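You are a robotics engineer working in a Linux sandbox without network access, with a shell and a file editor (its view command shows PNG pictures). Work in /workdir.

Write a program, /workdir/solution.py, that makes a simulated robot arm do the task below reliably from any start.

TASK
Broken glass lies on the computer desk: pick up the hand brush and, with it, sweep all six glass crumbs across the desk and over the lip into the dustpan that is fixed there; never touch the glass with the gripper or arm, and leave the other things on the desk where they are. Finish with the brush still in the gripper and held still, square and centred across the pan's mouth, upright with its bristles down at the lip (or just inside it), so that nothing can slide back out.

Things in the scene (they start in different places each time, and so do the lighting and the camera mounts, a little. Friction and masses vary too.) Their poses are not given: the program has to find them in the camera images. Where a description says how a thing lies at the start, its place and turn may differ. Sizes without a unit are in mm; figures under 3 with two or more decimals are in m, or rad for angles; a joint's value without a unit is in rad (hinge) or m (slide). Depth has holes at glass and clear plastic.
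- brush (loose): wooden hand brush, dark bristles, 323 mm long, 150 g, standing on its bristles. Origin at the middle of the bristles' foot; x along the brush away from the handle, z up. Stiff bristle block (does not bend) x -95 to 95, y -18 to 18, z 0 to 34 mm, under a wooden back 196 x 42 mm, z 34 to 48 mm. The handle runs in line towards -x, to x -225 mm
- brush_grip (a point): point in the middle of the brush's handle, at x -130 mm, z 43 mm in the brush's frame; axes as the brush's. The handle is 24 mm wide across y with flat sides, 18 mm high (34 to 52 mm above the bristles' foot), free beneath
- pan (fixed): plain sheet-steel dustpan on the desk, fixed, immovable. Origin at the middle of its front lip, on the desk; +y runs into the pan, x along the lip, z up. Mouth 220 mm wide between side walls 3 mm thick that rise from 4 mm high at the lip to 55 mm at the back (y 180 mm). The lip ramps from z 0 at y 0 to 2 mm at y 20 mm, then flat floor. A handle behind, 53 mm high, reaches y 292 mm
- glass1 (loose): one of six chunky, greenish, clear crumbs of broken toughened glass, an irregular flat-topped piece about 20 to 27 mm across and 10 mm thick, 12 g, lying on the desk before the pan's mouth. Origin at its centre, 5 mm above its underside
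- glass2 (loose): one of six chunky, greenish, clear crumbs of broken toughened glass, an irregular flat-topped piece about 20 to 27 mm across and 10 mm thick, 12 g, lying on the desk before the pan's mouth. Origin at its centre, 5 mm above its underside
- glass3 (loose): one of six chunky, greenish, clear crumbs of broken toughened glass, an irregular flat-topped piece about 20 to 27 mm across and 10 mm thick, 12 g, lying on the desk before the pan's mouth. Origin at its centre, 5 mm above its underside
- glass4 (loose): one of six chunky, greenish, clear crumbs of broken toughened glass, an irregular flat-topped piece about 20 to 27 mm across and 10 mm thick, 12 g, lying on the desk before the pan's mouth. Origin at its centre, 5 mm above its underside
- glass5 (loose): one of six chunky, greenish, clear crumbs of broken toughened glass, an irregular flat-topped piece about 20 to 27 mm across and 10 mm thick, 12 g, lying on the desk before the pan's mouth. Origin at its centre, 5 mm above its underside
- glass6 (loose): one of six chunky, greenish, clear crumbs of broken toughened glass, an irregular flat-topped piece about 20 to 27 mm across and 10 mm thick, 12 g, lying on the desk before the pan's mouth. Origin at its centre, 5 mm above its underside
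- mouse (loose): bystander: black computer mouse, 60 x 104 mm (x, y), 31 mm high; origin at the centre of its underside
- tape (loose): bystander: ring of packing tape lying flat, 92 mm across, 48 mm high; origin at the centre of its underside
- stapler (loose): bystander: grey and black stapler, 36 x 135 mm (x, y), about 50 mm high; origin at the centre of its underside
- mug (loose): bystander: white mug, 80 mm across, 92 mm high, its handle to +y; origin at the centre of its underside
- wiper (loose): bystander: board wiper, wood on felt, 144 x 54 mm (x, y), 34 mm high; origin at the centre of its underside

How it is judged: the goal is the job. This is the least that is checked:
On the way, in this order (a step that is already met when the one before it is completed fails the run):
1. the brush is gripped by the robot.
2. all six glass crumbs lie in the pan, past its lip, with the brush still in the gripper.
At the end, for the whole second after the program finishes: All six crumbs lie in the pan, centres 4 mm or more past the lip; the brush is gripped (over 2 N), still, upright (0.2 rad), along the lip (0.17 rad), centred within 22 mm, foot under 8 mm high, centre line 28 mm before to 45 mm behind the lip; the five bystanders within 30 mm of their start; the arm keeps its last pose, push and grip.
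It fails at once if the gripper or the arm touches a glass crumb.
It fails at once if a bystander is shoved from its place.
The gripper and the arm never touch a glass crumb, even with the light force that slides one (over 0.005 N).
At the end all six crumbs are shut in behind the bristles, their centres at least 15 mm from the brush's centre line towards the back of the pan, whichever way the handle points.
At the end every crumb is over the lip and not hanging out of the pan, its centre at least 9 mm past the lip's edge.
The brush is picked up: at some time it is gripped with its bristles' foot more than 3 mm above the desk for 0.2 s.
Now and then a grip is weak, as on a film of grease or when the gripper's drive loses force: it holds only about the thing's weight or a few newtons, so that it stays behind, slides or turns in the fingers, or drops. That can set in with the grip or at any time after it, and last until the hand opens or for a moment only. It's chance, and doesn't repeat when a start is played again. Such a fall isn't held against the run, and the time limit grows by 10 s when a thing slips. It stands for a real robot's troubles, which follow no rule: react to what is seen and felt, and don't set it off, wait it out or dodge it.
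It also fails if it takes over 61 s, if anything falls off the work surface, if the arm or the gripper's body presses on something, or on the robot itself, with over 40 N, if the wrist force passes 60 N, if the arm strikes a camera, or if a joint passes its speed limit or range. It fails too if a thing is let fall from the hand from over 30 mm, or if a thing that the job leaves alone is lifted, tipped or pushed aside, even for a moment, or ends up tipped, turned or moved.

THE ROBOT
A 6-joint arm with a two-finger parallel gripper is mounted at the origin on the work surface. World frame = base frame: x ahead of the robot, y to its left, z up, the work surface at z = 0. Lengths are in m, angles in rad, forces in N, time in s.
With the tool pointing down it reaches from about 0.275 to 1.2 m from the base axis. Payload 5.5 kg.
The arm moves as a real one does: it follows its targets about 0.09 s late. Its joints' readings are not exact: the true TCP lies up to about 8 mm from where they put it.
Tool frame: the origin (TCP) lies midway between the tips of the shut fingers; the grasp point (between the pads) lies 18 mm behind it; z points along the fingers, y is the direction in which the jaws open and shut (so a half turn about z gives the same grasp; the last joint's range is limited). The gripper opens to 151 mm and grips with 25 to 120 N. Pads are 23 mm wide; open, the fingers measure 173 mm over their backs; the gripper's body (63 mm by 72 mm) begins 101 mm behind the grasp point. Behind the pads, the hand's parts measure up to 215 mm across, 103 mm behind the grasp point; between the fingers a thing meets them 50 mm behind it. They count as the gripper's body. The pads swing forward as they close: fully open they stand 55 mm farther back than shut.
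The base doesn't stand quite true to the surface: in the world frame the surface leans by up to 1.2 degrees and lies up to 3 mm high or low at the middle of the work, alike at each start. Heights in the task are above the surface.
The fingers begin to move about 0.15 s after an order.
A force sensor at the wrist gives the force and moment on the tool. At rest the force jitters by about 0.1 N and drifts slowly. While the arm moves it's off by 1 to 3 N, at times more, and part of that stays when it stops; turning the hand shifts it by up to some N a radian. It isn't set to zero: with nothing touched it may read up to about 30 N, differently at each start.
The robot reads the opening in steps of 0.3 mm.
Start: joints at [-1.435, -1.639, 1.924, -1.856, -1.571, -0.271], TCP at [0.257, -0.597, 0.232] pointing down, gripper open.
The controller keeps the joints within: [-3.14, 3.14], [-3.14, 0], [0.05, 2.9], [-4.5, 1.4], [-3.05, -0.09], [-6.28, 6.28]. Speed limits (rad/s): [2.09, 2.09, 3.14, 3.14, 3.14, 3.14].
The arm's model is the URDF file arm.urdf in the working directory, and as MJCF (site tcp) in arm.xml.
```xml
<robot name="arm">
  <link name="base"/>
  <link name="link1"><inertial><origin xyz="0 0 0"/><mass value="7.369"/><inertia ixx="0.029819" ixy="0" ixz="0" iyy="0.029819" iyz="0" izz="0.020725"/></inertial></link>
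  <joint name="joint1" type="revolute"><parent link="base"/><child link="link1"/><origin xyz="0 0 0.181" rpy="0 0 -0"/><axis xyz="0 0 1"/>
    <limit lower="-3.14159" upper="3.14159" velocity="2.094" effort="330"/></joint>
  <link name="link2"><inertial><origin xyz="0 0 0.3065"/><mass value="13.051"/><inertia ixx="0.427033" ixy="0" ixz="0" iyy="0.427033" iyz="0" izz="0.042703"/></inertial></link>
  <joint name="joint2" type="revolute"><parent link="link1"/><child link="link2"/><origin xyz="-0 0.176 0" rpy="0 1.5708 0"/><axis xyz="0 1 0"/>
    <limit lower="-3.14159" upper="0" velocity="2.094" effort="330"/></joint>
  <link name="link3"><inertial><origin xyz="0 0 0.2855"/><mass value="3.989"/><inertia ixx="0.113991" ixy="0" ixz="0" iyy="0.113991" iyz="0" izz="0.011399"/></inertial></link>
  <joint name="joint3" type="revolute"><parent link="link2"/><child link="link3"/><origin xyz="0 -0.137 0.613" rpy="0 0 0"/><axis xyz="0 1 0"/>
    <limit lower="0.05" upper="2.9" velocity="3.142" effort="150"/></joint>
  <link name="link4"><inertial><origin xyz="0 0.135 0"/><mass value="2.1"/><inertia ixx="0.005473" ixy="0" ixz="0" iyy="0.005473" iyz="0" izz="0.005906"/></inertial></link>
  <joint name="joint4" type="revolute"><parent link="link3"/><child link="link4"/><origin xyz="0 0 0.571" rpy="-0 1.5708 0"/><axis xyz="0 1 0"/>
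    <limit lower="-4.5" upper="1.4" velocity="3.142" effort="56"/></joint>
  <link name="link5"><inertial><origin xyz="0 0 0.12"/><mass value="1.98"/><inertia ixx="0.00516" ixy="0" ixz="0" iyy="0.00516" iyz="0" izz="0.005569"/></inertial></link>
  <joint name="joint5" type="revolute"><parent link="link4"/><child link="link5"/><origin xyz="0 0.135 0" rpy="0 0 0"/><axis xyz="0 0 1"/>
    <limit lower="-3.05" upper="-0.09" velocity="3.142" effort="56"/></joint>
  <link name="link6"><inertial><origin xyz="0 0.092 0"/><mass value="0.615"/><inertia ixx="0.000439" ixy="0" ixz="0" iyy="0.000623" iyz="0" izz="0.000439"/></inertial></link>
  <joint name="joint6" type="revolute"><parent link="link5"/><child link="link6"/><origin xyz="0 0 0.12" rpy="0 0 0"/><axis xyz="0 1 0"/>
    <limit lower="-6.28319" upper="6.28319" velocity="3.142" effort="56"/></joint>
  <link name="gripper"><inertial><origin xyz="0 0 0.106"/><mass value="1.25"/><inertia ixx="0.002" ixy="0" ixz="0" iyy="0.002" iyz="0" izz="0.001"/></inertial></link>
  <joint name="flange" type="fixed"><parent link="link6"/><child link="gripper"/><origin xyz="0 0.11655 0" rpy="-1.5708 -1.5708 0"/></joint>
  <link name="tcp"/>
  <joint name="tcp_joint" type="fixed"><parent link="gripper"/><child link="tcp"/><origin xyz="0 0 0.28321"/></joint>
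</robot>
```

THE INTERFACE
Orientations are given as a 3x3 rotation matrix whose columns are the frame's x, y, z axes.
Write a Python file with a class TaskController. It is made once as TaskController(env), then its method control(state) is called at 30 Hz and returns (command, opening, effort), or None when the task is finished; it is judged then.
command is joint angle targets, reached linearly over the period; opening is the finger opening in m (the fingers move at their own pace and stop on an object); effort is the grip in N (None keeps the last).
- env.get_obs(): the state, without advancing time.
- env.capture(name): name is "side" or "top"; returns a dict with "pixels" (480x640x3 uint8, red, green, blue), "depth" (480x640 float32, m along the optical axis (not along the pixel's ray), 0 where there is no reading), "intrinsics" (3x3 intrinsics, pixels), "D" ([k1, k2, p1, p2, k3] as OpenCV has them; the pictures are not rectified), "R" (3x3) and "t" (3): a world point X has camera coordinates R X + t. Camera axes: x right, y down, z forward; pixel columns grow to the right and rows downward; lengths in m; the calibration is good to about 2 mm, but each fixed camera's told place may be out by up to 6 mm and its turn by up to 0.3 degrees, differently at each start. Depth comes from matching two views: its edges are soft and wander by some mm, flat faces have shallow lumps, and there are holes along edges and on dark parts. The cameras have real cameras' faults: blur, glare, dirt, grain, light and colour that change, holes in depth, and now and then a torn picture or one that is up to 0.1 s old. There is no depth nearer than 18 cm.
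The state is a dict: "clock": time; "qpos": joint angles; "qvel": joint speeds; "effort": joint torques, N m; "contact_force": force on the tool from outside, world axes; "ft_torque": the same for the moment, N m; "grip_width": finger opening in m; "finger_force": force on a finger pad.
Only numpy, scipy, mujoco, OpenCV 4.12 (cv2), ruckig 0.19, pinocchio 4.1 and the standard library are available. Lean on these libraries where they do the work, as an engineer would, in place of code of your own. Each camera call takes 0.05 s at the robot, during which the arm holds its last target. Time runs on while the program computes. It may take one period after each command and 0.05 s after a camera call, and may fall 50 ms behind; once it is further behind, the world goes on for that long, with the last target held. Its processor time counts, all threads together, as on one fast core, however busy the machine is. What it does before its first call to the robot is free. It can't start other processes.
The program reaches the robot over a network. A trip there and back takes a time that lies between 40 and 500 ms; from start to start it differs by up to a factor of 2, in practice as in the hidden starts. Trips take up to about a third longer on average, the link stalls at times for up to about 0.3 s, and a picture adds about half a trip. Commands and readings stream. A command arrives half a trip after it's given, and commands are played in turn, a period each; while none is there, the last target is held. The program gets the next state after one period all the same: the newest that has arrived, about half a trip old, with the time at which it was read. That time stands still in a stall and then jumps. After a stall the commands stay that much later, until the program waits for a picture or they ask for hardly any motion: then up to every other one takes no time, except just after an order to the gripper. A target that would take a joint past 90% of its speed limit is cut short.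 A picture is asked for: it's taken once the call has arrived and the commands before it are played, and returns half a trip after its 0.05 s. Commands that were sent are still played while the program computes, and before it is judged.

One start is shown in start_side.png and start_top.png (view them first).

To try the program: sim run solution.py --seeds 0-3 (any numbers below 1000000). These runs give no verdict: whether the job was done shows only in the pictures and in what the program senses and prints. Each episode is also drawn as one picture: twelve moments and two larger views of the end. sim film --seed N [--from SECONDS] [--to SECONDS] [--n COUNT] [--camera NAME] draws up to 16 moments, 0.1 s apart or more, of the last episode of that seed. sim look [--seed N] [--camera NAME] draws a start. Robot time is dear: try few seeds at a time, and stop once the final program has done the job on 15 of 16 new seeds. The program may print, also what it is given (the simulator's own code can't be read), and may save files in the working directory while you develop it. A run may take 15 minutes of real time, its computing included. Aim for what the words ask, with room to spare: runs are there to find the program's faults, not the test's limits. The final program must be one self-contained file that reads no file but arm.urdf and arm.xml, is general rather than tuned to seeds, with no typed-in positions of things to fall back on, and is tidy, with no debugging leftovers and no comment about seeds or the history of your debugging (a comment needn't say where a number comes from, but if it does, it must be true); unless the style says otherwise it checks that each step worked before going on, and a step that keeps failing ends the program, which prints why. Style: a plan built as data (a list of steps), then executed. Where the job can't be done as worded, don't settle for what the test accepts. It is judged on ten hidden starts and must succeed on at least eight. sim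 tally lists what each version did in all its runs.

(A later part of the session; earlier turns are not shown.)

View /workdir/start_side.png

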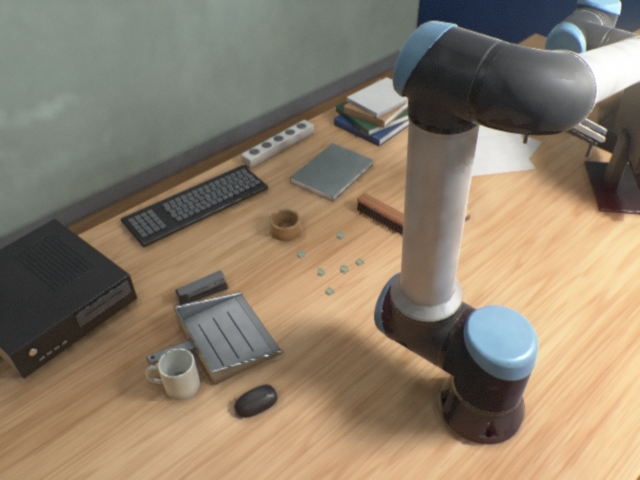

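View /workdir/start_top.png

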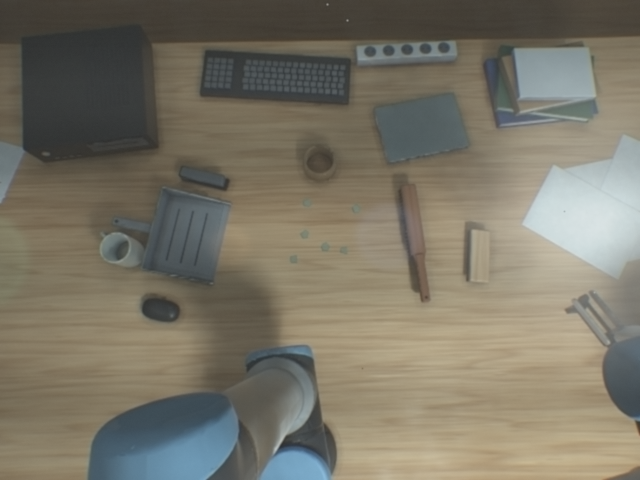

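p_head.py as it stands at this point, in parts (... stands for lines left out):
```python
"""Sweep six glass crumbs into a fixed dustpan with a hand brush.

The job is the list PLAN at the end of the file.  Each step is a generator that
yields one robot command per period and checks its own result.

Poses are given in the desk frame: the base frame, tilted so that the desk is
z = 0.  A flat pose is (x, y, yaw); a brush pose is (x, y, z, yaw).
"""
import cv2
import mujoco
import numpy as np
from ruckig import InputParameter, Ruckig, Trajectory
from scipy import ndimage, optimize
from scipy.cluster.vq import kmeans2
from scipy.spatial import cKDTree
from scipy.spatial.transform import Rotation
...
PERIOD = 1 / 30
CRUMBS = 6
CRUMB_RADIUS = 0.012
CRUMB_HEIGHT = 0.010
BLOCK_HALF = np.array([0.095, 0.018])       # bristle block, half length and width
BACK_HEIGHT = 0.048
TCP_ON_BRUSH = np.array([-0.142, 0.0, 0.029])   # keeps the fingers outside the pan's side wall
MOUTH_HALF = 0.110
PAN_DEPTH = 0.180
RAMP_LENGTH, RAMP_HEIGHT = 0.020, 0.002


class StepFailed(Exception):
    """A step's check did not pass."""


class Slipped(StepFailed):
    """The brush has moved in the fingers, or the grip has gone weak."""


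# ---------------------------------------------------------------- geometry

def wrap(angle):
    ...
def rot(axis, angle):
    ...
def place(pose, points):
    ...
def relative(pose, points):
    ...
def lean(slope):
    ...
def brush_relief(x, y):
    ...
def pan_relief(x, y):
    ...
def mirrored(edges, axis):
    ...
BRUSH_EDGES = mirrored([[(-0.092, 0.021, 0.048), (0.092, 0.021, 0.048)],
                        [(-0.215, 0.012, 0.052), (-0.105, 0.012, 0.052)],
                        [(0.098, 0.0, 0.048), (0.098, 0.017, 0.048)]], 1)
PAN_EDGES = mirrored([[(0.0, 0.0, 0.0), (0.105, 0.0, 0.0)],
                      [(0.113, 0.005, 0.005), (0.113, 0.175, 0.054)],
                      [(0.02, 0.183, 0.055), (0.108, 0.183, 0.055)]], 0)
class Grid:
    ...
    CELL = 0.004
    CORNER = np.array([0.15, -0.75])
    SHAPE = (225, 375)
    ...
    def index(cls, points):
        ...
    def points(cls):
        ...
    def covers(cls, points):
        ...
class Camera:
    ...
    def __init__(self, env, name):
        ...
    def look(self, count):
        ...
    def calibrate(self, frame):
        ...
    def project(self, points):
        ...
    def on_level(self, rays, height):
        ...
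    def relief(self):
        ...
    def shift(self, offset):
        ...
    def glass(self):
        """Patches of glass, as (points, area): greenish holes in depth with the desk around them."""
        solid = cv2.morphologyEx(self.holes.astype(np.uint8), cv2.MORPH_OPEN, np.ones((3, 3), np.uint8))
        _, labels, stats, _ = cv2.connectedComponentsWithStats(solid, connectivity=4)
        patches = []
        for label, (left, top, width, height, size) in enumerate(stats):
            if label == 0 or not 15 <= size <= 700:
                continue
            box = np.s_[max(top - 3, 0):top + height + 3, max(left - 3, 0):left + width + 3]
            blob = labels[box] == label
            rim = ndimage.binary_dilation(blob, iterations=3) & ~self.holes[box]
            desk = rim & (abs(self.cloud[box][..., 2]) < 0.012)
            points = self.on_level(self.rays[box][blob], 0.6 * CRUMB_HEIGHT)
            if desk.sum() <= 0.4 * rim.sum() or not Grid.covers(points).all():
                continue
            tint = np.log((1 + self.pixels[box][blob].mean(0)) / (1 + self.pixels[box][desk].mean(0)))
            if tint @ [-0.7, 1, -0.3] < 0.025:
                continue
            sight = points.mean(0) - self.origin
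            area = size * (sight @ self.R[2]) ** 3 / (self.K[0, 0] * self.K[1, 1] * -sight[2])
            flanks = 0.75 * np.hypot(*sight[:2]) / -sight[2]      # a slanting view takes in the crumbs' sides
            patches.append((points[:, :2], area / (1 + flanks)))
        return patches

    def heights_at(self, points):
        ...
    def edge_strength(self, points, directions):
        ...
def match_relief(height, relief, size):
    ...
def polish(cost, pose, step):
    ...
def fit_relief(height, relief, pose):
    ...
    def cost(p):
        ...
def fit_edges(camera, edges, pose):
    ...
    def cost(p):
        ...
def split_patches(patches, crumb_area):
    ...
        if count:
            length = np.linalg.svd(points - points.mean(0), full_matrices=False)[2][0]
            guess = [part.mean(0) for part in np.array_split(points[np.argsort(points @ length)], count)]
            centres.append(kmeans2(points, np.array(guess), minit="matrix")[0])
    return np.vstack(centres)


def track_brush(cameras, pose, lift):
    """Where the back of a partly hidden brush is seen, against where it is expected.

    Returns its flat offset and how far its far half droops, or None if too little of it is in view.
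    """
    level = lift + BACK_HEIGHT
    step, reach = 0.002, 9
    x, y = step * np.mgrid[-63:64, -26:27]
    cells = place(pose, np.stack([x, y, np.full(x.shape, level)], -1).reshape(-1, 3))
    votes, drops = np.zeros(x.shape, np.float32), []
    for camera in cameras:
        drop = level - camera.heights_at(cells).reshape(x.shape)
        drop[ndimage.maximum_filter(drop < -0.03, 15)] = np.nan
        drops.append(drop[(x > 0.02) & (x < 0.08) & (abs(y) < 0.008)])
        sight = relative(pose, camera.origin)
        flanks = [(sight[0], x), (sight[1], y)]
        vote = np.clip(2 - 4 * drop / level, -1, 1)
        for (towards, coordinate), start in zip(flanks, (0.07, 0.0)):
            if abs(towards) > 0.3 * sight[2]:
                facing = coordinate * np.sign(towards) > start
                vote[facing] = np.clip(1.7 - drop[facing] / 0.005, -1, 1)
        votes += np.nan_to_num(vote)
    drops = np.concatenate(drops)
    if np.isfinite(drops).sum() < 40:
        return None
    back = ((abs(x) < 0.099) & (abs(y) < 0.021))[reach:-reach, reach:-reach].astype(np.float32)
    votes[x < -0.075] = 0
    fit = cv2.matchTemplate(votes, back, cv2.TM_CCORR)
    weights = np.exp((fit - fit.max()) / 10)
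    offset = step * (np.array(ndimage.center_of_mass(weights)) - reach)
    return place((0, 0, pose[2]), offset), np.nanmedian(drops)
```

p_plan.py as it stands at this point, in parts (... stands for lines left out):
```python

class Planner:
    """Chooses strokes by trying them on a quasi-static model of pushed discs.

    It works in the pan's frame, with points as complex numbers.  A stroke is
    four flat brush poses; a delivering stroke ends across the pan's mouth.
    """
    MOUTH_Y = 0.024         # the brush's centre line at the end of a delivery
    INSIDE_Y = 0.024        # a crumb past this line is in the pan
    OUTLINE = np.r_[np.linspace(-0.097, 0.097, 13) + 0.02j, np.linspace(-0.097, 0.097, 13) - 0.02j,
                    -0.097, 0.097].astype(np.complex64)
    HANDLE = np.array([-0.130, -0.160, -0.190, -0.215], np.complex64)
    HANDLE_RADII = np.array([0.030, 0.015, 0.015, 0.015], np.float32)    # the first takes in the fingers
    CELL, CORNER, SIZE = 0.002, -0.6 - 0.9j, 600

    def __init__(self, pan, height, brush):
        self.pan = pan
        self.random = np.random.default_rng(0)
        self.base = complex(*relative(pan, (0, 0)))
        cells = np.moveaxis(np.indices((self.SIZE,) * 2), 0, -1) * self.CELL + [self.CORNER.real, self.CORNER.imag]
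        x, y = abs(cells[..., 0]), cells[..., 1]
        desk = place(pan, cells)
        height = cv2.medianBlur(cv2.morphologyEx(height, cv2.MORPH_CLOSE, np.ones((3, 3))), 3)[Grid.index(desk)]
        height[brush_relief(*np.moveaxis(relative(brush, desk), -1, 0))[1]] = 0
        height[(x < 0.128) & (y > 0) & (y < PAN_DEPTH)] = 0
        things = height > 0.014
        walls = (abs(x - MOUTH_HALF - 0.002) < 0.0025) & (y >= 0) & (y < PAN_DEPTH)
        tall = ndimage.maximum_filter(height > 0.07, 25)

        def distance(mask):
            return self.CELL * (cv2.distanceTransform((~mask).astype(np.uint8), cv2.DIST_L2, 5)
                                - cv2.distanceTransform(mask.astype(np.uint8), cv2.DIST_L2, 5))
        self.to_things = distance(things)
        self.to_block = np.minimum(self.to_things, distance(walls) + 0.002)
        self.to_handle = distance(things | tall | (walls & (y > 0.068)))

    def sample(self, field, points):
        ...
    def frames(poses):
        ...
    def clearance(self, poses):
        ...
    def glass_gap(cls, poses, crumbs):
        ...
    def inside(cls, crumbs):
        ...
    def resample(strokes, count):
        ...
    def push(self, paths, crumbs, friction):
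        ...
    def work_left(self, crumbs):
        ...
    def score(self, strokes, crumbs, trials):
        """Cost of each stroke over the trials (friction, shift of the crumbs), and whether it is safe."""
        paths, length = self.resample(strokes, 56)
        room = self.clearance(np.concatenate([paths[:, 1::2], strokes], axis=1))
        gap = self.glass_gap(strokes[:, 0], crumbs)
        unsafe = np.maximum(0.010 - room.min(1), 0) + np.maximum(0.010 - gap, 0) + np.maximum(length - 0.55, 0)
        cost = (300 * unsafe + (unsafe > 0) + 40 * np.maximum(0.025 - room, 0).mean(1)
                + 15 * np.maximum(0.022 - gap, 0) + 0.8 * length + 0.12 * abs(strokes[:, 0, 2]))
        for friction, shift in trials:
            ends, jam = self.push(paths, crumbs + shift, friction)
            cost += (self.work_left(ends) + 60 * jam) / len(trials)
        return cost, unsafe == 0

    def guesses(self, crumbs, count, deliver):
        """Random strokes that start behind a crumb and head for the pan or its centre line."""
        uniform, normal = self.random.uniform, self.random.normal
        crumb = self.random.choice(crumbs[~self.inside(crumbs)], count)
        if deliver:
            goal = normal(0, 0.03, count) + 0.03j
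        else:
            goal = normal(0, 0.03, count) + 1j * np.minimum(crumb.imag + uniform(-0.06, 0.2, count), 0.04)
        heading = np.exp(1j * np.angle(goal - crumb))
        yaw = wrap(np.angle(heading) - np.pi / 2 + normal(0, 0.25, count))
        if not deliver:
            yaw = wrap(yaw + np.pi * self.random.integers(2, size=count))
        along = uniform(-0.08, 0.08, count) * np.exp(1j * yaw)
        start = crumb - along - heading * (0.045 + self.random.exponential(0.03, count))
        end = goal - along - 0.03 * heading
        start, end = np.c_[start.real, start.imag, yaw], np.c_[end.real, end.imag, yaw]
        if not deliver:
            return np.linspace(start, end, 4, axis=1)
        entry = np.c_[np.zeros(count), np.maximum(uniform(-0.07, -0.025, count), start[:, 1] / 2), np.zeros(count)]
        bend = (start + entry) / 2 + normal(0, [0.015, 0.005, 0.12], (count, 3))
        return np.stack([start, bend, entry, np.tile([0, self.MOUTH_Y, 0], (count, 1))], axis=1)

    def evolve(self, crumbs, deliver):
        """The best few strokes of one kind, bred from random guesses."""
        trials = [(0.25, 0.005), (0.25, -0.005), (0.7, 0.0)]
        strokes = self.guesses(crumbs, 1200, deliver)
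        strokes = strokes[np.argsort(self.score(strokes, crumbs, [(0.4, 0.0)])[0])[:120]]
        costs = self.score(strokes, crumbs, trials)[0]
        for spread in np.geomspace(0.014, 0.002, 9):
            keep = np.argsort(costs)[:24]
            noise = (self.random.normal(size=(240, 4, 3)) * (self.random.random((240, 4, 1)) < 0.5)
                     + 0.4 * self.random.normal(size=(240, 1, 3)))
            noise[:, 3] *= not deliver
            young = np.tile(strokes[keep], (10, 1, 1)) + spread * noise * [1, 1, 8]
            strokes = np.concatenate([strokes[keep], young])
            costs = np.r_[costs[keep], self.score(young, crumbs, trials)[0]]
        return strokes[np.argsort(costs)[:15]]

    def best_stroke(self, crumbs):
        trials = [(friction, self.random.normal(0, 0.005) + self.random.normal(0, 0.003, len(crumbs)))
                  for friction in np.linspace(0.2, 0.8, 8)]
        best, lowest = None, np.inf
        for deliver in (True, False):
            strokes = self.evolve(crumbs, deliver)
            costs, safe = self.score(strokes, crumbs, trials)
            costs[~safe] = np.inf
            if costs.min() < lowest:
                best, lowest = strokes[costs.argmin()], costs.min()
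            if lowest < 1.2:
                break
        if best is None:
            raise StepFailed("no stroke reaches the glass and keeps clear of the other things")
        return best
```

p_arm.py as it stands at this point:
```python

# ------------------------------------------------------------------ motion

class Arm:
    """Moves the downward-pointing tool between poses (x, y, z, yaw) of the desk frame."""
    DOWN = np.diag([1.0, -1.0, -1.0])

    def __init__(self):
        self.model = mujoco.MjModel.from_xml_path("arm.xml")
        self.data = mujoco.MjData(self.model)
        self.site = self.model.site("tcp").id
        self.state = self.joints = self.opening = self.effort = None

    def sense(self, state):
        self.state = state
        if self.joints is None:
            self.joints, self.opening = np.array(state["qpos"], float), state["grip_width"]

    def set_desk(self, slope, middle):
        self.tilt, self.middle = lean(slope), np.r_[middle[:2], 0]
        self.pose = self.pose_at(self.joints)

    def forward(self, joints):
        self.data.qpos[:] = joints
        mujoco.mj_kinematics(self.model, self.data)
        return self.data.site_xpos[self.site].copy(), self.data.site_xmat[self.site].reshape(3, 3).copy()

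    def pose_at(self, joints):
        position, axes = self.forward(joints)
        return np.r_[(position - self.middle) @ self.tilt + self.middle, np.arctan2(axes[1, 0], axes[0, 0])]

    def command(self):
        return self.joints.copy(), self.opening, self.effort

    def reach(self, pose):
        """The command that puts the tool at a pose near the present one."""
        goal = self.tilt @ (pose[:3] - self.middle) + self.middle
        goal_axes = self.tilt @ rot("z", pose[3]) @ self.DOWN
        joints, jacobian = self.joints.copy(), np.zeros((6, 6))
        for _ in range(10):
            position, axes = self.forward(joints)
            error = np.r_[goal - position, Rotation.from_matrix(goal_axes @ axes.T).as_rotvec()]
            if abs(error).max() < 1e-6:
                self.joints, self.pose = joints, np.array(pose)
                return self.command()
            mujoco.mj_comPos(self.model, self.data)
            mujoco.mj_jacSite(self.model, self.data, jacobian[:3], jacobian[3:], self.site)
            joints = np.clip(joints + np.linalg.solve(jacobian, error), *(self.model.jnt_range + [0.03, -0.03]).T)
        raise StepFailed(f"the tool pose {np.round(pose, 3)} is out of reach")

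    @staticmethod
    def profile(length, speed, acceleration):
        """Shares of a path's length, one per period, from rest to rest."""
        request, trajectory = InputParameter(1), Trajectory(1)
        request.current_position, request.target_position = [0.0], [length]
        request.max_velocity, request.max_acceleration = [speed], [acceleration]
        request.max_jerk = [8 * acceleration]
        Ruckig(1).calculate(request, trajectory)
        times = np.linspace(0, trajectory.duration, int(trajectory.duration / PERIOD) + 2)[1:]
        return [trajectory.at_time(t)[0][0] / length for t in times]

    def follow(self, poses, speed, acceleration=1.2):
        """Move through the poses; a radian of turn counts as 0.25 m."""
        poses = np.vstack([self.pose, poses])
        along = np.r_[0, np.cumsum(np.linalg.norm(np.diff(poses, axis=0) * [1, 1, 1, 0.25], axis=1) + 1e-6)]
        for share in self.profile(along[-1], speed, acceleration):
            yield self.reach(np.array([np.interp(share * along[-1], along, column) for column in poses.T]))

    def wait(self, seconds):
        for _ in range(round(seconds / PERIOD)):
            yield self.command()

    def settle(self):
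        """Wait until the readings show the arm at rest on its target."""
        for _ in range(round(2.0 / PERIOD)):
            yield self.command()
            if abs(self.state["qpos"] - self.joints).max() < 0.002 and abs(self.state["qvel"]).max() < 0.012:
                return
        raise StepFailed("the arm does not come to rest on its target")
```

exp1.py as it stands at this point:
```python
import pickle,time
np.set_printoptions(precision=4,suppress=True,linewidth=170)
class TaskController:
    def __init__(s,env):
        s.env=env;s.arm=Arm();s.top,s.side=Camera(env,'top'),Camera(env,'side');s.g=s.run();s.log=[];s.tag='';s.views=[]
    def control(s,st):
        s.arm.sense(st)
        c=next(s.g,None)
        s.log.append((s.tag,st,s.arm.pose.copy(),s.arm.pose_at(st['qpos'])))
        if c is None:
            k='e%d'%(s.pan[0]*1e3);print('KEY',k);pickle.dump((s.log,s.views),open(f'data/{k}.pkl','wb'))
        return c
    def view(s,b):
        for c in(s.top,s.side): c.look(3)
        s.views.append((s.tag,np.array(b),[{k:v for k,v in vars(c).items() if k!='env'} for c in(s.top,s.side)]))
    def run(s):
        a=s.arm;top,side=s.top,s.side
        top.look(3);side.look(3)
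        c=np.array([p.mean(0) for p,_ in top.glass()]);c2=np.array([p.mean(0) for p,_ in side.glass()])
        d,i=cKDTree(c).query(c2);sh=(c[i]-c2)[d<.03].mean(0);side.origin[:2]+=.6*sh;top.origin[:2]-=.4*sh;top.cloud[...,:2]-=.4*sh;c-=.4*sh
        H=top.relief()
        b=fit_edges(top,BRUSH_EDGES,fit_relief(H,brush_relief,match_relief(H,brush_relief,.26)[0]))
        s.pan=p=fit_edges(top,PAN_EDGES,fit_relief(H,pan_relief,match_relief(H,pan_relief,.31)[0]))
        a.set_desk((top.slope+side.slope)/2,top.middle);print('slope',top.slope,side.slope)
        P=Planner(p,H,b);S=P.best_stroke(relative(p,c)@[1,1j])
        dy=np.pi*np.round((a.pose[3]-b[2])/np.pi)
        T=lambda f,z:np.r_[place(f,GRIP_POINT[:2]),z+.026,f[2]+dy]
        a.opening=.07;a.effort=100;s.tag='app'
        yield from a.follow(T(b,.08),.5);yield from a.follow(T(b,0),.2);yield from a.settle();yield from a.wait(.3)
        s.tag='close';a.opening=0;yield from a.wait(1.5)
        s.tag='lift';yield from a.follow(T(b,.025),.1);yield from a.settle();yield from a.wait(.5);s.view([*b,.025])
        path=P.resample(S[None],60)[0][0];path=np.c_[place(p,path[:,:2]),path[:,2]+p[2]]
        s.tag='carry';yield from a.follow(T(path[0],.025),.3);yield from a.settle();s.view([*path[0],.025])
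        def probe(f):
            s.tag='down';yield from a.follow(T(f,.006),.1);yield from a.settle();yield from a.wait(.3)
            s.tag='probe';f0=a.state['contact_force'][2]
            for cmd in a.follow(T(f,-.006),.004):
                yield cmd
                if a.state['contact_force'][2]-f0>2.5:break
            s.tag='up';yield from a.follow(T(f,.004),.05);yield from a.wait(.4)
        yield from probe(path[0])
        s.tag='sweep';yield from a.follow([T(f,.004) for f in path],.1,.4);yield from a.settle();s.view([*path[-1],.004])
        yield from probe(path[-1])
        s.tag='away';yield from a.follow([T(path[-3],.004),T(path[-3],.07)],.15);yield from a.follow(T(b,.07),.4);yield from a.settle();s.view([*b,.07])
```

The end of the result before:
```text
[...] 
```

```bash
cd /workdir; python - <<'E'
s=open('p_head.py').read()
s=s.replace("if tint @ [-0.7, 1, -0.3] < 0.025:","if tint[1] - tint[0] < 0.025:")
s=s.replace("A flat pose is (x, y, yaw); a brush pose is (x, y, z, yaw).","A flat pose is (x, y, yaw); a tool pose is (x, y, z, yaw).")
s=s.replace("import cv2\n","from collections import namedtuple\n\nimport cv2\n",1)
s=s[:s.index("def track_brush")]+'''def track_brush(camera, pose, lift):
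    """Where the back of a partly hidden brush is seen, against where it is expected.

    Returns its offset along and across itself and how far its far half droops,
    each nan if this view does not tell.
    """
    level = lift + BACK_HEIGHT
    step, reach = 0.002, 10
    x, y = step * np.mgrid[-60:61, -21:22]
    cells = place(pose, np.stack([x, y, np.full(x.shape, level)], -1).reshape(-1, 3))
    drop = level - camera.heights_at(cells).reshape(x.shape)
    hidden = ndimage.maximum_filter(drop < -0.04, 15)
    drop[hidden] = np.nan
    far_half = (x > 0.02) & (x < 0.08)
    if np.isfinite(drop[far_half]).mean() < 0.35:
        return np.full(3, np.nan)
    votes = np.clip(2 - 4 * drop / level, -1, 1)
    sight = relative(pose, camera.origin)
    if abs(sight[1]) > 0.3 * sight[2]:      # the flank that faces the camera must not pass for the top
        facing = y * sight[1] > 0
        votes[facing] = np.clip(1.7 - drop[facing] / 0.005, -1, 1)
    votes[np.isnan(votes) | (x < -0.075)] = 0
    back = ((abs(x) < 0.099) & (abs(y) < 0.021))[reach:-reach, reach:-reach]
    fit = cv2.matchTemplate(votes.astype(np.float32), back.astype(np.float32), cv2.TM_CCORR)
    along, across = step * (np.array(ndimage.center_of_mass(np.exp((fit - fit.max()) / 6))) - reach)
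    if hidden[x > 0.075].any() or np.hypot(*sight[:2]) > 0.6 * sight[2]:
        along = np.nan
    return np.array([along, across, known_mean(drop[far_half & (abs(y - across) < 0.008)])])


def known_mean(values):
    """The mean of the values that are not nan, or nan."""
    values = values[np.isfinite(values)]
    return values.mean() if len(values) else np.nan

'''
open('p_head.py','w').write(s)

s=open('p_plan.py').read()
s=s.replace("MOUTH_Y = 0.024 ","MOUTH_Y = 0.020 ")
s=s.replace("    INSIDE_Y","    REST_Y = 0.011          # and when it closes the mouth\n    MIN_ROOM = 0.012\n    INSIDE_Y",1)
s=s.replace("[-0.130, -0.160, -0.190, -0.215]","[TCP_ON_BRUSH[0], -0.170, -0.195, -0.215]")
s=s.replace("distance(walls) + 0.002)","distance(walls) + 0.004)     # the walls are known best")
s=s.replace("np.maximum(0.010 - room.min(1), 0) + np.maximum(0.010 - gap, 0) + np.maximum(length - 0.55, 0)","(np.maximum(self.MIN_ROOM - room.min(1), 0) + np.maximum(0.010 - gap, 0)\n                  + np.maximum(length - 0.55, 0))")
s=s.replace("40 * np.maximum(0.025 - room, 0).mean(1)\n                + 15","40 * np.maximum(0.025 - room, 0).mean(1)\n                + 50 * np.maximum(0.016 - room.min(1), 0) + 15")
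s=s.replace("gap, 0) + 0.8 * length","gap, 0)\n                + 0.8 * length")
s=s.replace("        crumb = self.random.choice(crumbs[~self.inside(crumbs)], count)","        outside = crumbs[~self.inside(crumbs)]\n        crumb = self.random.choice(outside if len(outside) else [0.02j], count)")
s=s.replace("(0.25, 0.005), (0.25, -0.005)","(0.25, 0.007), (0.25, -0.007)")
s=s.replace("            if lowest < 1.2:","            if lowest < 1.2 or self.inside(crumbs).all():")
s+='''    def route(self, start, goal):
        """The shortest clear way for the carried brush among random detours, or None."""
        routes = np.tile(np.linspace(start, goal, 4), (500, 1, 1))
        spread = np.linspace(0, 0.1, len(routes))[:, None, None] * [1, 1, 4]
        routes[:, 1:3] += spread * self.random.normal(size=(len(routes), 2, 3))
        paths, length = self.resample(routes, 50)
        room = self.clearance(paths)
        clear = room.min(1) >= min(self.MIN_ROOM, room[0, 0], room[0, -1])
        cost = np.where(clear, length + 20 * np.maximum(0.035 - room, 0).mean(1), np.inf)
        return self.smooth(routes[cost.argmin()]) if clear.any() else None

    @classmethod
    def smooth(cls, corners):
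        """Closely spaced poses through a stroke or a route, with its corners eased."""
        count = int(cls.resample(corners[None], 2)[1][0] / 0.002) + 2
        path = cls.resample(corners[None], count)[0][0]
        return np.vstack([path[0], ndimage.gaussian_filter1d(path, 3, axis=0, mode="nearest"), path[-1]])

'''
open('p_plan.py','w').write(s)

s=open('p_arm.py').read()
a=s.index("    def follow(");b=s.index("    def wait(")
s=s[:a]+'''    def follow(self, poses, speed, acceleration=1.2, guard=lambda: None):
        """Move through the poses, a radian of turn counting as 0.25 m; brake if the guard raises."""
        poses = np.vstack([self.pose, poses])
        along = np.r_[0, np.cumsum(np.linalg.norm(np.diff(poses, axis=0) * [1, 1, 1, 0.25], axis=1) + 1e-6)]

        def pose_along(distance):
            return np.array([np.interp(distance, along, column) for column in poses.T])
        done = step = 0.0
        try:
            for share in self.profile(along[-1], speed, acceleration):
                guard()
                done, step = share * along[-1], share * along[-1] - done
                yield self.reach(pose_along(done))
        except StepFailed:
            while (step := step - self.BRAKING * PERIOD ** 2) > 0:
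                done += step
                yield self.reach(pose_along(done))
            raise

    def descend(self, height, speed, force):
        """Lower the tool to a height, unless it meets a force first; returns whether it did."""
        rest = yield from self.rest_force()
        touched, waited = False, 0
        while not touched and waited < 8:
            clock, pose = self.state["clock"], self.pose.copy()
            waited += pose[2] <= height
            pose[2] = max(height, pose[2] - speed * PERIOD)
            yield self.reach(pose)
            for _ in range(15):
                if self.state["clock"] == clock:    # no news over the link: do not press on blindly
                    yield self.command()
            touched = self.state["contact_force"][2] - rest[2] > force
        if touched:
            pose[2] = self.pose_at(self.state["qpos"])[2]
            yield self.reach(pose)
        return touched

    def rest_force(self):
        readings = []
        for _ in range(4):
            yield self.command()
            readings.append(self.state["contact_force"])
        return np.mean(readings, axis=0)

    def fingers(self, opening, effort, reached):
        """Order the fingers and wait until the readings satisfy `reached`; returns whether they did."""
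        self.opening, self.effort = opening, effort
        for _ in range(round(1.6 / PERIOD)):
            yield self.command()
            if reached(self.state):
                yield from self.wait(0.25)
                return True
        return False

'''+s[b:]
s=s.replace("-1.0, -1.0])\n","-1.0, -1.0])\n    BRAKING = 2.5\n")
open('p_arm.py','w').write(s)
E
cat > p_job.py <<'E'

# ----------------------------------------------------------------- the job

class Job:
    """What is known of the scene, and the steps that act on it.

    Flat poses of the gripped brush and the crumbs' places are in the pan's frame.
    """
    GRIP_FORCE = 100.0
    OPENING = 0.070
    SKIM = 0.0035           # heights of the bristles' foot: sweeping,
    CARRY = 0.022           # carried over the glass,
    OVER_ALL = 0.105        # and carried over all the things
    JAM_FORCE = 14.0

    def __init__(self, env):
        self.arm = Arm()
        self.top, self.side = self.cameras = Camera(env, "top"), Camera(env, "side")
        self.held = False
        self.mouth_closed = False

    # -- seeing

    def survey(self):
        """Find the desk, the pan, the brush and the crumbs, and make the cameras agree."""
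        for camera in self.cameras:
            camera.look(3)
        top, side = (np.reshape([points.mean(0) for points, _ in camera.glass()], (-1, 2))
                     for camera in self.cameras)
        distance, nearest = cKDTree(top).query(side)
        if np.sum(distance < 0.03) < 3:
            raise StepFailed("the two cameras do not see the same crumbs")
        apart = np.median(top[nearest[distance < 0.03]] - side[distance < 0.03], axis=0)
        self.top.shift(-0.4 * apart)
        self.side.shift(0.6 * apart)
        self.arm.set_desk((self.top.slope + self.side.slope) / 2, self.top.middle)
        self.home = self.arm.pose.copy()

        height = self.top.relief()
        self.pan = self.find("pan", height, pan_relief, PAN_EDGES, 0.31)
        self.standing = self.find("brush", height, brush_relief, BRUSH_EDGES, 0.26)
        self.planner = Planner(self.pan, height, self.standing)
        self.lookout = self.from_desk(self.standing)
        self.crumb_area = {}
        for camera in self.cameras:
            areas = sorted(area for _, area in self.glass(camera))[-CRUMBS:]
            if not areas:
                raise StepFailed(f"the {camera.name} camera sees no glass before the pan")
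            self.crumb_area[camera] = 0.97 * np.mean(areas)      # touching crumbs hide a little of each other
        if not self.count_crumbs():
            raise StepFailed(f"found {len(self.crumbs)} crumbs instead of {CRUMBS}")
        yield self.arm.command()

    def find(self, name, height, relief, edges, size):
        pose, misfit = match_relief(height, relief, size)
        if misfit > 0.4:
            raise StepFailed(f"the {name} is not to be seen")
        return fit_edges(self.top, edges, fit_relief(height, relief, pose))

    def glass(self, camera):
        """A camera's patches of glass in the pan's frame, less the holes at the edges of things."""
        patches = [(relative(self.pan, points), area) for points, area in camera.glass()]
        centres = np.array([complex(*points.mean(0)) for points, _ in patches], complex)
        free = (self.planner.sample(self.planner.to_things, centres) > 0.006) & (abs(centres) < 0.6)
        return [patch for patch, keep in zip(patches, free) if keep]

    def count_crumbs(self):
        """Take the crumbs' places from the latest views; returns whether all are accounted for."""
        top, side = (split_patches(self.glass(camera), self.crumb_area[camera]) @ [1, 1j]
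                     for camera in self.cameras)
        first, second = (top, side) if abs(len(top) - CRUMBS) <= abs(len(side) - CRUMBS) else (side, top)
        extra = second[abs(second[:, None] - first).min(1, initial=1.0) > 0.022]
        self.crumbs = top if len(top) == CRUMBS else np.r_[first, extra]
        return len(self.crumbs) == CRUMBS

    def inspect(self):
        """Come to rest and look: check the brush in the hand, and learn where the hand really is."""
        yield from self.arm.settle()
        self.feel_grip()
        for camera in self.cameras:
            camera.look(2)
        pose, lift = self.to_desk(self.brush()), self.lift()
        views = np.array([track_brush(camera, pose, lift) for camera in self.cameras])
        along, across, droop = (known_mean(column) for column in views.T)
        if abs(droop) > 0.010 or abs(along) > 0.011 or abs(across) > 0.018:
            raise Slipped(f"the brush is seen off its place in the hand by {np.round([along, across, droop], 3)} m")
        if np.isfinite(across):
            axis = place((0, 0, pose[2]), (0, 1))
            self.doubt += 0.0015 ** 2 * np.eye(2)
            gain = self.doubt @ axis / (axis @ self.doubt @ axis + 0.002 ** 2)
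            self.hand_error += gain * across
            self.doubt -= np.outer(gain, axis @ self.doubt)

    def feel_grip(self):
        force, width = self.arm.state["finger_force"], self.arm.state["grip_width"]
        if force < 0.4 * self.GRIP_FORCE or abs(width - self.grip_width) > 0.0025:
            raise Slipped(f"the grip has changed to {force:.0f} N at {1000 * width:.1f} mm")

    # -- from the brush to the tool and back

    def to_desk(self, pose):
        return np.r_[place(self.pan, pose[:2]), pose[2] + self.pan[2]]

    def from_desk(self, pose):
        return np.r_[relative(self.pan, pose[:2]), wrap(pose[2] - self.pan[2])]

    def grip_point(self):
        """The hand's error along the handle at the grasp has shifted the grip by as much."""
        return TCP_ON_BRUSH[:2] + [self.hand_error @ self.grasp_axis, 0]

    def tool(self, pose, lift):
        pose = self.to_desk(pose)
        return np.r_[place(pose, self.grip_point()) - self.hand_error, lift + self.grip_height, pose[2] + self.half_turns]

    def brush(self):
        yaw = self.arm.pose[3] - self.half_turns
        origin = place(np.r_[self.arm.pose[:2] + self.hand_error, yaw], -self.grip_point())
        return np.r_[relative(self.pan, origin), yaw - self.pan[2]]

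    def lift(self):
        return self.arm.pose[2] - self.grip_height

    @staticmethod
    def front(pose):
        """How far the foremost bristles are past the line of the lip."""
        return pose[1] + BLOCK_HALF @ np.abs([np.sin(pose[2]), np.cos(pose[2])])

    def floor(self, pose):
        return RAMP_HEIGHT * np.clip((self.front(pose) + 0.004) / RAMP_LENGTH, 0, 1)

    # -- moving the brush

    def raise_to(self, lift):
        yield from self.arm.follow(self.tool(self.brush(), lift), 0.15, guard=self.feel_grip)

    def carry(self, goal):
        """Carry the brush low around the things, or over them if there is no way around."""
        self.mouth_closed = False
        if self.lift() < self.CARRY - 0.002:
            yield from self.raise_to(self.CARRY)
            yield from self.inspect()
        path, lift = self.planner.route(self.brush(), goal), self.CARRY
        if path is None:
            path, lift = np.linspace(self.brush(), goal, 40), self.OVER_ALL
            yield from self.raise_to(lift)
        yield from self.arm.follow([self.tool(pose, lift) for pose in path], 0.35, 1.0, self.feel_grip)
        yield from self.raise_to(self.CARRY)
        yield from self.inspect()

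    def land(self, pose):
        yield from self.arm.follow([self.tool(pose, self.lift()), self.tool(pose, 0.015)], 0.1, guard=self.feel_grip)
        yield from self.arm.settle()
        skim = self.floor(pose) + self.SKIM
        yield from self.arm.descend(self.grip_height + skim, 0.014, 3.0)
        if self.lift() > skim + 0.002:
            raise Slipped(f"the bristles touch down {1000 * self.lift():.0f} mm too early")

    def skim(self, path, speed):
        """Sweep along a path; if the brush meets a firm resistance, back away from it."""
        rest = yield from self.arm.rest_force()
        trail = []

        def guard():
            self.feel_grip()
            trail.append(self.arm.pose.copy())
            if np.linalg.norm(self.arm.state["contact_force"] - rest) > self.JAM_FORCE:
                raise Blocked("the brush is blocked")
        try:
            yield from self.arm.follow([self.tool(pose, self.floor(pose) + self.SKIM) for pose in path], speed, 0.4, guard)
        except Blocked:
            yield from self.arm.follow(trail[:-16:-1], 0.15, 2.5)
            raise

    # -- steps

    def pick_up(self):
        """Grip the standing brush by its handle and lift it."""
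        arm, pose = self.arm, self.from_desk(self.standing)
        self.hand_error, self.doubt = np.zeros(2), 0.005 ** 2 * np.eye(2)
        self.grasp_axis = place((0, 0, self.standing[2]), (1, 0))
        self.half_turns = np.pi * round((self.home[3] - self.pan[2]) / np.pi)
        self.grip_height = TCP_ON_BRUSH[2]
        floor = self.floor(pose) * (abs(pose[0]) < MOUTH_HALF)
        arm.opening = self.OPENING
        yield from arm.follow(self.tool(pose, self.OVER_ALL), 0.55)
        yield from arm.follow(self.tool(pose, floor), 0.2)
        yield from arm.settle()
        self.held = True
        yield from arm.fingers(0.0, self.GRIP_FORCE, lambda state: state["finger_force"] > 0.8 * self.GRIP_FORCE)
        self.grip_width = arm.state["grip_width"]
        self.grip_height = arm.pose_at(arm.state["qpos"])[2] - floor
        if not 0.0155 < self.grip_width < 0.0235:
            raise Slipped(f"the fingers closed to {1000 * self.grip_width:.1f} mm, which is not the handle's width")
        yield from self.raise_to(self.CARRY)
        yield from self.inspect()

    def stroke(self):
        """Plan the best stroke for the crumbs as they lie, make it, and see what it did."""
        if not self.count_crumbs():
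            yield from self.carry(self.lookout)
            if not self.count_crumbs() and Planner.inside(self.crumbs).all():
                raise StepFailed(f"counted {len(self.crumbs)} crumbs instead of {CRUMBS}")
        corners = self.planner.best_stroke(self.crumbs)
        path = Planner.smooth(corners)
        yield from self.carry(path[0])
        yield from self.land(path[0])

        near = next((i for i, pose in enumerate(path) if self.front(pose) > -0.045), len(path))
        if near > 15:
            yield from self.skim(path[:near], 0.12)
            path = path[near - 1:]
            if len(path) > 1:
                yield from self.inspect()
                if self.count_crumbs() and self.planner.push(path[None], self.crumbs, 0.5)[1][0] > 0.008:
                    yield from self.back_off(corners, len(path))
                    raise StepFailed("a crumb is heading for the end of a side wall")
        yield from self.skim(path, 0.055)
        if np.allclose(path[-1], (0, Planner.MOUTH_Y, 0)):
            yield from self.skim([np.array([0, Planner.REST_Y, 0])], 0.055)
            self.mouth_closed = True
        else:
            yield from self.back_off(corners, 1)
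        yield from self.inspect()

    def back_off(self, corners, poses_left):
        """Retrace the last bit of a stroke, to come free of the glass."""
        yield from self.skim(Planner.smooth(corners)[-poses_left::-1][:10], 0.1)

    def all_swept(self):
        return self.mouth_closed and self.count_crumbs() and Planner.inside(self.crumbs).all()

    def close_mouth(self):
        """Rest the bristles lightly on the lip, and check that the glass is shut in behind them."""
        pose = np.array([0, Planner.REST_Y, 0])
        yield from self.skim([pose], 0.05)
        yield from self.arm.settle()
        if not (yield from self.arm.descend(self.grip_height - 0.002, 0.004, 1.5)):
            raise Slipped("the bristles do not meet the lip")
        yield from self.inspect()
        yield from self.arm.wait(0.2)
        self.feel_grip()
        if not self.all_swept():
            raise StepFailed("not all crumbs are seen behind the bristles")

    def set_down(self):
        """Stand the brush on the nearest free spot and let go of it."""
        if not self.held:
            return
        arm, here = self.arm, self.brush()
        self.mouth_closed = False
        yield from arm.settle()
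        if arm.state["grip_width"] > 0.008:
            shifts = np.mgrid[-0.12:0.121:0.006, -0.12:0.121:0.006, 0:1].reshape(3, -1).T
            room = self.planner.clearance(here + shifts[:, None] * np.linspace(0.25, 1, 4)[:, None]).min(1)
            cost = (np.linalg.norm(shifts, axis=1) + 30 * np.maximum(Planner.MIN_ROOM - room, 0)
                    + 10 * np.maximum(0.012 - Planner.glass_gap(here + shifts, self.crumbs), 0))
            spot = here + shifts[cost.argmin()] if self.lift() > CRUMB_HEIGHT else here
            yield from arm.follow([self.tool(spot, self.lift()), self.tool(spot, min(self.lift(), self.CARRY))], 0.12)
            yield from arm.settle()
            if self.lift() > self.floor(spot) + 0.002:
                yield from arm.descend(self.grip_height + self.floor(spot) + 0.002, 0.014, 10.0)
        if not (yield from arm.fingers(self.OPENING, None, lambda state: state["grip_width"] > 0.8 * self.OPENING)):
            raise StepFailed("the fingers do not open")
        self.held = False

    def find_brush(self):
        """Take the arm out of the top camera's view and find the brush again."""
        yield from self.arm.follow(np.r_[self.arm.pose[:2], max(self.arm.pose[2], 0.12), self.arm.pose[3]], 0.3, 1.6)
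        yield from self.arm.follow(self.home, 0.6, 1.6)
        yield from self.arm.settle()
        self.top.look(3)
        self.standing = self.find("brush", self.top.relief(), brush_relief, BRUSH_EDGES, 0.26)


# A step is repeated until its `until` holds.  A failure counts against its
# `tries` and sends the plan back to the step `retry_from`, after REGRIP if the
# brush has slipped.
Step = namedtuple("Step", "name action tries retry_from until", defaults=[None])

PLAN = [
    Step("survey", Job.survey, tries=4, retry_from="survey"),
    Step("pick up", Job.pick_up, tries=4, retry_from="pick up"),
    Step("look", Job.inspect, tries=4, retry_from="look"),
    Step("sweep", Job.stroke, tries=6, retry_from="look", until=Job.all_swept),
    Step("close the mouth", Job.close_mouth, tries=3, retry_from="look"),
]
REGRIP = [
    Step("set down", Job.set_down, tries=2, retry_from="set down"),
    Step("find the brush", Job.find_brush, tries=3, retry_from="find the brush"),
]
MAX_REPEATS = 7


class TaskController:
    def __init__(self, env):
        self.job = Job(env)
        self.commands = self.execute()

    def control(self, state):
        self.job.arm.sense(state)
        return next(self.commands, None)

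    def perform(self, step):
        if step.until is None:
            yield from step.action(self.job)
            return
        for _ in range(MAX_REPEATS):
            if step.until(self.job):
                return
            yield from step.action(self.job)
        raise StepFailed("repeating it does not get the job done")

    @staticmethod
    def steps_from(name):
        steps = PLAN if any(step.name == name for step in PLAN) else REGRIP + PLAN[1:]
        return steps[[step.name for step in steps].index(name):]

    def execute(self):
        queue, failures = list(PLAN), Counter()
        while queue:
            step = queue.pop(0)
            try:
                yield from self.perform(step)
            except StepFailed as reason:
                failures[step.name] += 1
                print(f"{self.job.arm.state['clock']:.1f} s, {step.name}: {reason}")
                if failures[step.name] >= step.tries:
                    print(f"Giving up: '{step.name}' failed {step.tries} times.")
                    return
                queue = self.steps_from(REGRIP[0].name if isinstance(reason, Slipped) else step.retry_from)
        print("Done: all crumbs are in the pan and the brush closes its mouth.")
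E
python - <<'E'
s=open('p_head.py').read()
s=s.replace("import namedtuple","import Counter, namedtuple").replace('class Slipped(','class Blocked(StepFailed):\n    """The brush has run into something firm."""\n\n\nclass Slipped(')
open('p_head.py','w').write(s)
s=open('p_job.py').read()
s=s.replace("""        yield from self.raise_to(self.CARRY)
        yield from self.inspect()

    def stroke""","""        yield from self.raise_to(self.CARRY)

    def stroke""")
open('p_job.py','w').write(s)
E
cat p_head.py p_plan.py p_arm.py p_job.py > solution.py; mkdir -p old; mv p_*.py exp1.py old/
cat > dbg.py <<'E'

import pickle
np.set_printoptions(precision=1,suppress=True,linewidth=200)
_TC=TaskController;_tb=track_brush;_seen=[];_ims=[]
def track_brush(c,p,l):
    r=_tb(c,p,l);_seen.append(r*1e3);return r
_ins=Job.inspect
def _i(s):
    _seen.clear()
    try: yield from _ins(s)
    finally:
        s.count_crumbs();st=s.arm.state
        print(' %.1f'%st['clock'],'B',(s.brush()*[1e3,1e3,57.3]).round().astype(int),'z%.1f'%(s.lift()*1e3),*_seen,'e',s.hand_error*1e3,'n',len(s.crumbs),Planner.inside(s.crumbs).sum(),np.array([sum(a for _,a in s.glass(c))/s.crumb_area[c] for c in s.cameras]),'x %.0f %.0f ymin %.0f'%(s.crumbs.real.min(initial=1)*1e3,s.crumbs.real.max(initial=-1)*1e3,s.crumbs.imag.min(initial=1)*1e3))
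        _ims.append((st['clock'],[(c.pixels.astype('u1'),np.where(c.holes,np.nan,c.cloud[...,2]).astype('f2'),c.project(place(s.pan,np.array([[0,0,0.]])))[0]) for c in s.cameras]))
Job.inspect=_i;PLAN[2]=PLAN[2]._replace(action=_i)
_bs=Planner.best_stroke
def _b(s,c):
    r=_bs(s,c);p=s.smooth(r);print(' stroke',(r*[1e3,1e3,57.3]).round().astype(int).tolist(),'room %.0f'%(s.clearance(p).min()*1e3),'exp',s.inside(s.push(p[None],c,.5)[0]).sum());return r
Planner.best_stroke=_b
class TaskController(_TC):
    log=[]
    def control(s,st):
        c=super().control(st);s.log.append((st,getattr(s.job.arm,'pose',None)))
        if c is None:
            k='k%d_%d'%(s.job.pan[0]*1e3,s.job.pan[1]*1e3);print('KEY',k,'grip %.0f'%st['finger_force']);pickle.dump((s.log,_ims[-18:]),open(f'data/{k}.pkl','wb'))
        return c
E
cat solution.py dbg.py > dev.py; for s in 3 9 11 14; do sim run dev.py --seeds $s; done
```

```text
seed 3: ran (20.02 s, 0.59 s of it while the program computed)
  peaks (forces smoothed over 0.04 s; joint_speed as a share of its limit): {'wrist_N': 10.42, 'joint_speed': 0.32}
  printed:
     5.1 B [  82 -511   -4] z22.0 [-3.4 -0.   1.8] [ nan -3.   7.7] e [-0.  -1.3] n 6 0 [6.2 6.6] x 26 114 ymin -324
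     stroke [[93, -377, 0], [58, -219, 2], [0, -35, 1], [0, 20, 0]] room 16 exp 6
     7.0 B [  93 -378    0] z22.0 [-1.9 -0.1  3.9] [ nan -2.   5.1] e [ 0.1 -1.9] n 6 0 [6.2 6.2] x 26 114 ymin -324
     12.8 B [ 10 -66   1] z3.5 [-1.   0.   2.6] [nan 0.5 5.1] e [ 0.1 -1.8] n 7 0 [3.5 5.9] x -327 93 ymin -38
     16.4 B [ 0 12  0] z5.5 [-0.5  0.8  6.5] [ nan  2.5 11.1] e [ 0.1 -0.9] n 6 6 [0. 6.] x -22 88 ymin 48
     17.8 B [ 0 12  0] z5.4 [-2.3  0.1  5. ] [nan 2.2 9.7] e [ 0.1 -0.3] n 6 6 [0.  6.4] x -22 88 ymin 48
    Done: all crumbs are in the pan and the brush closes its mouth.
    KEY k519_158 grip 104
seed 3 drawn, picture: /workdir/pics/film_20_3.png
1 run
seed 9: ran (37.32 s, 1.22 s of it while the program computed)
  peaks (forces smoothed over 0.04 s; joint_speed as a share of its limit): {'wrist_N': 20.8, 'joint_speed': 0.57}
  printed:
     5.3 B [   2 -307   10] z22.0 [-4.7  0.  -0.6] [ nan  3.8 15.6] e [-0.5  1.6] n 6 0 [6.2 6.2] x -125 49 ymin -225
     stroke [[-8, -284, 0], [-28, -148, -1], [3, -64, 1], [0, 20, 0]] room 16 exp 5
     7.3 B [  -9 -283    0] z22.0 [-3.9 -0.1  1.5] [ nan  3.6 14.1] e [0.1 2.8] n 6 0 [6.2 6.2] x -125 49 ymin -225
     12.2 B [  1 -65   1] z3.5 e [0.1 2.8] n 6 0 [6.2 6.2] x -125 49 ymin -225
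    12.2 s, sweep: the grip has changed to 14 N at 23.3 mm
     21.0 B [  2 -62   1] z22.0 [-4.2  1.4  3.6] [nan 1.5 5. ] e [-0.2  1.3] n 6 0 [0.  6.2] x -126 59 ymin -41
     stroke [[-104, -134, -43], [-17, -83, -43], [-3, -56, -3], [0, 20, 0]] room 16 exp 6
     23.2 B [-103 -129  -43] z22.0 [-8.9  6.   3.2] [nan nan nan] e [5.4 3.2] n 6 0 [4.1 6.2] x -126 59 ymin -41
     33.0 B [ 0 10  0] z5.5 [-2.2 -1.   1.6] [ nan -0.7 -1.5] e [5.8 2.6] n 6 6 [0.4 6. ] x -72 62 ymin 44
     35.1 B [ 0 11  0] z2.4 [-1.6 -1.5  1.1] [ nan  0.4 -3.1] e [5.9 2.3] n 6 6 [0.3 6. ] x -72 62 ymin 44
    Done: all crumbs are in the pan and the brush closes its mouth.
    KEY k598_85 grip 103
seed 9 drawn, picture: /workdir/pics/film_21_9.png
1 run
seed 11: ran (23.37 s, 0.88 s of it while the program computed)
  peaks (forces smoothed over 0.04 s; joint_speed as a share of its limit): {'wrist_N': 9.84, 'joint_speed': 0.46}
  printed:
     5.4 B [  88 -372   -6] z22.0 [-3.7  0.8  3.2] [ nan -2.6 10.4] e [-0.2 -0.7] n 6 0 [6.2 6.2] x -8 116 ymin -170
     stroke [[160, -304, 31], [29, -186, 44], [0, -31, -2], [0, 20, 0]] room 16 exp 6
     8.0 B [ 160 -306   31] z22.0 [-4.4  2.1  3.9] [ nan -6.2 12. ] e [ 1.5 -1.8] n 6 0 [6.2 6.2] x -8 116 ymin -170
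     14.3 B [ 10 -84  14] z3.5 [-7.   3.5  2.4] [nan 2.2 4.5] e [ 1.7 -0.2] n 6 0 [1. 6.] x -42 88 ymin -69
     19.2 B [ 0 11  0] z5.5 [-2.   0.   4.6] [ nan -0.2  1.1] e [ 1.7 -0.3] n 6 6 [0. 6.] x -47 83 ymin 47
     21.2 B [ 0 11  0] z2.7 [-3.8  1.   3.3] [ nan  0.1 -1.4] e [1.8 0. ] n 6 6 [0. 6.] x -47 83 ymin 47
    Done: all crumbs are in the pan and the brush closes its mouth.
    KEY k587_97 grip 104
seed 11 drawn, picture: /workdir/pics/film_22_11.png
1 run
seed 14: stopped at 81.00 s: out of time (81.0 s, 2.42 s of it while the program computed)
  peaks (forces smoothed over 0.04 s; joint_speed as a share of its limit): {'wrist_N': 18.8, 'joint_speed': 0.55}
  printed:
     5.1 B [-112 -412  -14] z22.0 [-6.7  2.1  6.1] [ nan -3.8 16.1] e [0. 0.] n 6 0 [6.2 6.2] x -189 -3 ymin -166
    5.1 s, look: the brush is seen off its place in the hand by [-0. -0.  0.] m
     15.1 B [-112 -411  -15] z22.0 [-6.5  2.1  4.7] [ nan  1.3 19.7] e [0. 0.] n 6 0 [6.2 6.2] x -189 -3 ymin -166
    15.1 s, look: the brush is seen off its place in the hand by [-0.  0.  0.] m
     25.4 B [-112 -410  -16] z22.0 e [0. 0.] n 6 0 [6.2 6.2] x -189 -3 ymin -166
    25.4 s, look: the grip has changed to 108 N at 14.9 mm
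     34.1 B [-110 -405  -15] z22.0 [-5.3  2.2  4.9] [nan 0.2 7.9] e [0.1 1. ] n 6 0 [6.2 6.2] x -189 -3 ymin -166
     stroke [[-274, -118, 67], [-213, -122, 64], [-136, -138, 66], [-61, -71, 66]] room 31 exp 1
     37.3 B [-274 -118   67] z22.0 e [0.1 1. ] n 6 0 [6.2 6.2] x -189 -3 ymin -166
    37.3 s, sweep: the grip has changed to 108 N at 14.9 mm
     47.1 B [-273 -125   67] z22.0 [-4.8 -0.   4.4] [nan 2.2 6.1] e [-0.9  0.2] n 6 0 [6.2 6.2] x -189 -3 ymin -166
     stroke [[-269, -134, 91], [-196, -135, 93], [-123, -144, 96], [-48, -101, 102]] room 24 exp 0
     49.3 B [-268 -134   91] z22.0 [-5.5 -0.3  4.2] [ nan -1.   3.5] e [-0.5  0.8] n 6 0 [6.2 6.2] x -189 -3 ymin -166
     57.8 B [ -59 -108  101] z3.5 [-3.   0.   0.7] [ nan -3.8  1.4] e [0.2 2.1] n 5 0 [5.  3.7] x -37 -2 ymin -87
     59.0 B [ -59 -108  101] z22.0 [-1.2  0.8  0.6] [ nan -2.4  6. ] e [0.6 2.4] n 5 0 [4.3 3.4] x -35 -2 ymin -87
     62.0 B [-115 -408  -14] z22.0 [3.7 4.  0.5] [nan 4.8 5.7] e [-0.2  6.1] n 7 0 [7.  5.8] x -422 -3 ymin -160
     stroke [[-32, -220, 2], [-64, -170, 9], [-83, -98, 17], [-78, -69, 17]] room 24 exp 0
     64.4 B [ -30 -222    2] z22.0 [ 4.6  0.  -1.3] [ nan -5.9  1.9] e [0.5 4.4] n 6 0 [6.3 5.8] x -39 -2 ymin -159
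     68.7 B [-81 -90  17] z3.5 [ 0.2  1.8 -0. ] [ nan -1.6  9.5] e [0.5 4.5] n 6 0 [6.2 6. ] x -48 -10 ymin -49
     70.9 B [-80 -85  17] z3.5 [-1.   0.  -0.2] [ nan -0.  10.8] e [0.5 4.5] n 6 0 [6.4 5.4] x -57 -12 ymin -31
     stroke [[-132, -51, -31], [-84, -38, 4], [-3, -7, 23], [0, 20, 0]] room 14 exp 6
     72.4 B [-81 -84  17] z22.0 [3.3 1.3 0.9] [nan -0.  7.] e [0.3 4.8] n 6 0 [6.4 5.4] x -57 -12 ymin -31
     74.5 B [-131  -47  -31] z22.0 [ 6.   3.  -1.2] [nan 8.  0.6] e [3.7 7.6] n 6 0 [6.4 5.4] x -57 -12 ymin -31
seed 14 drawn, picture: /workdir/pics/film_23_14.png
1 run
```

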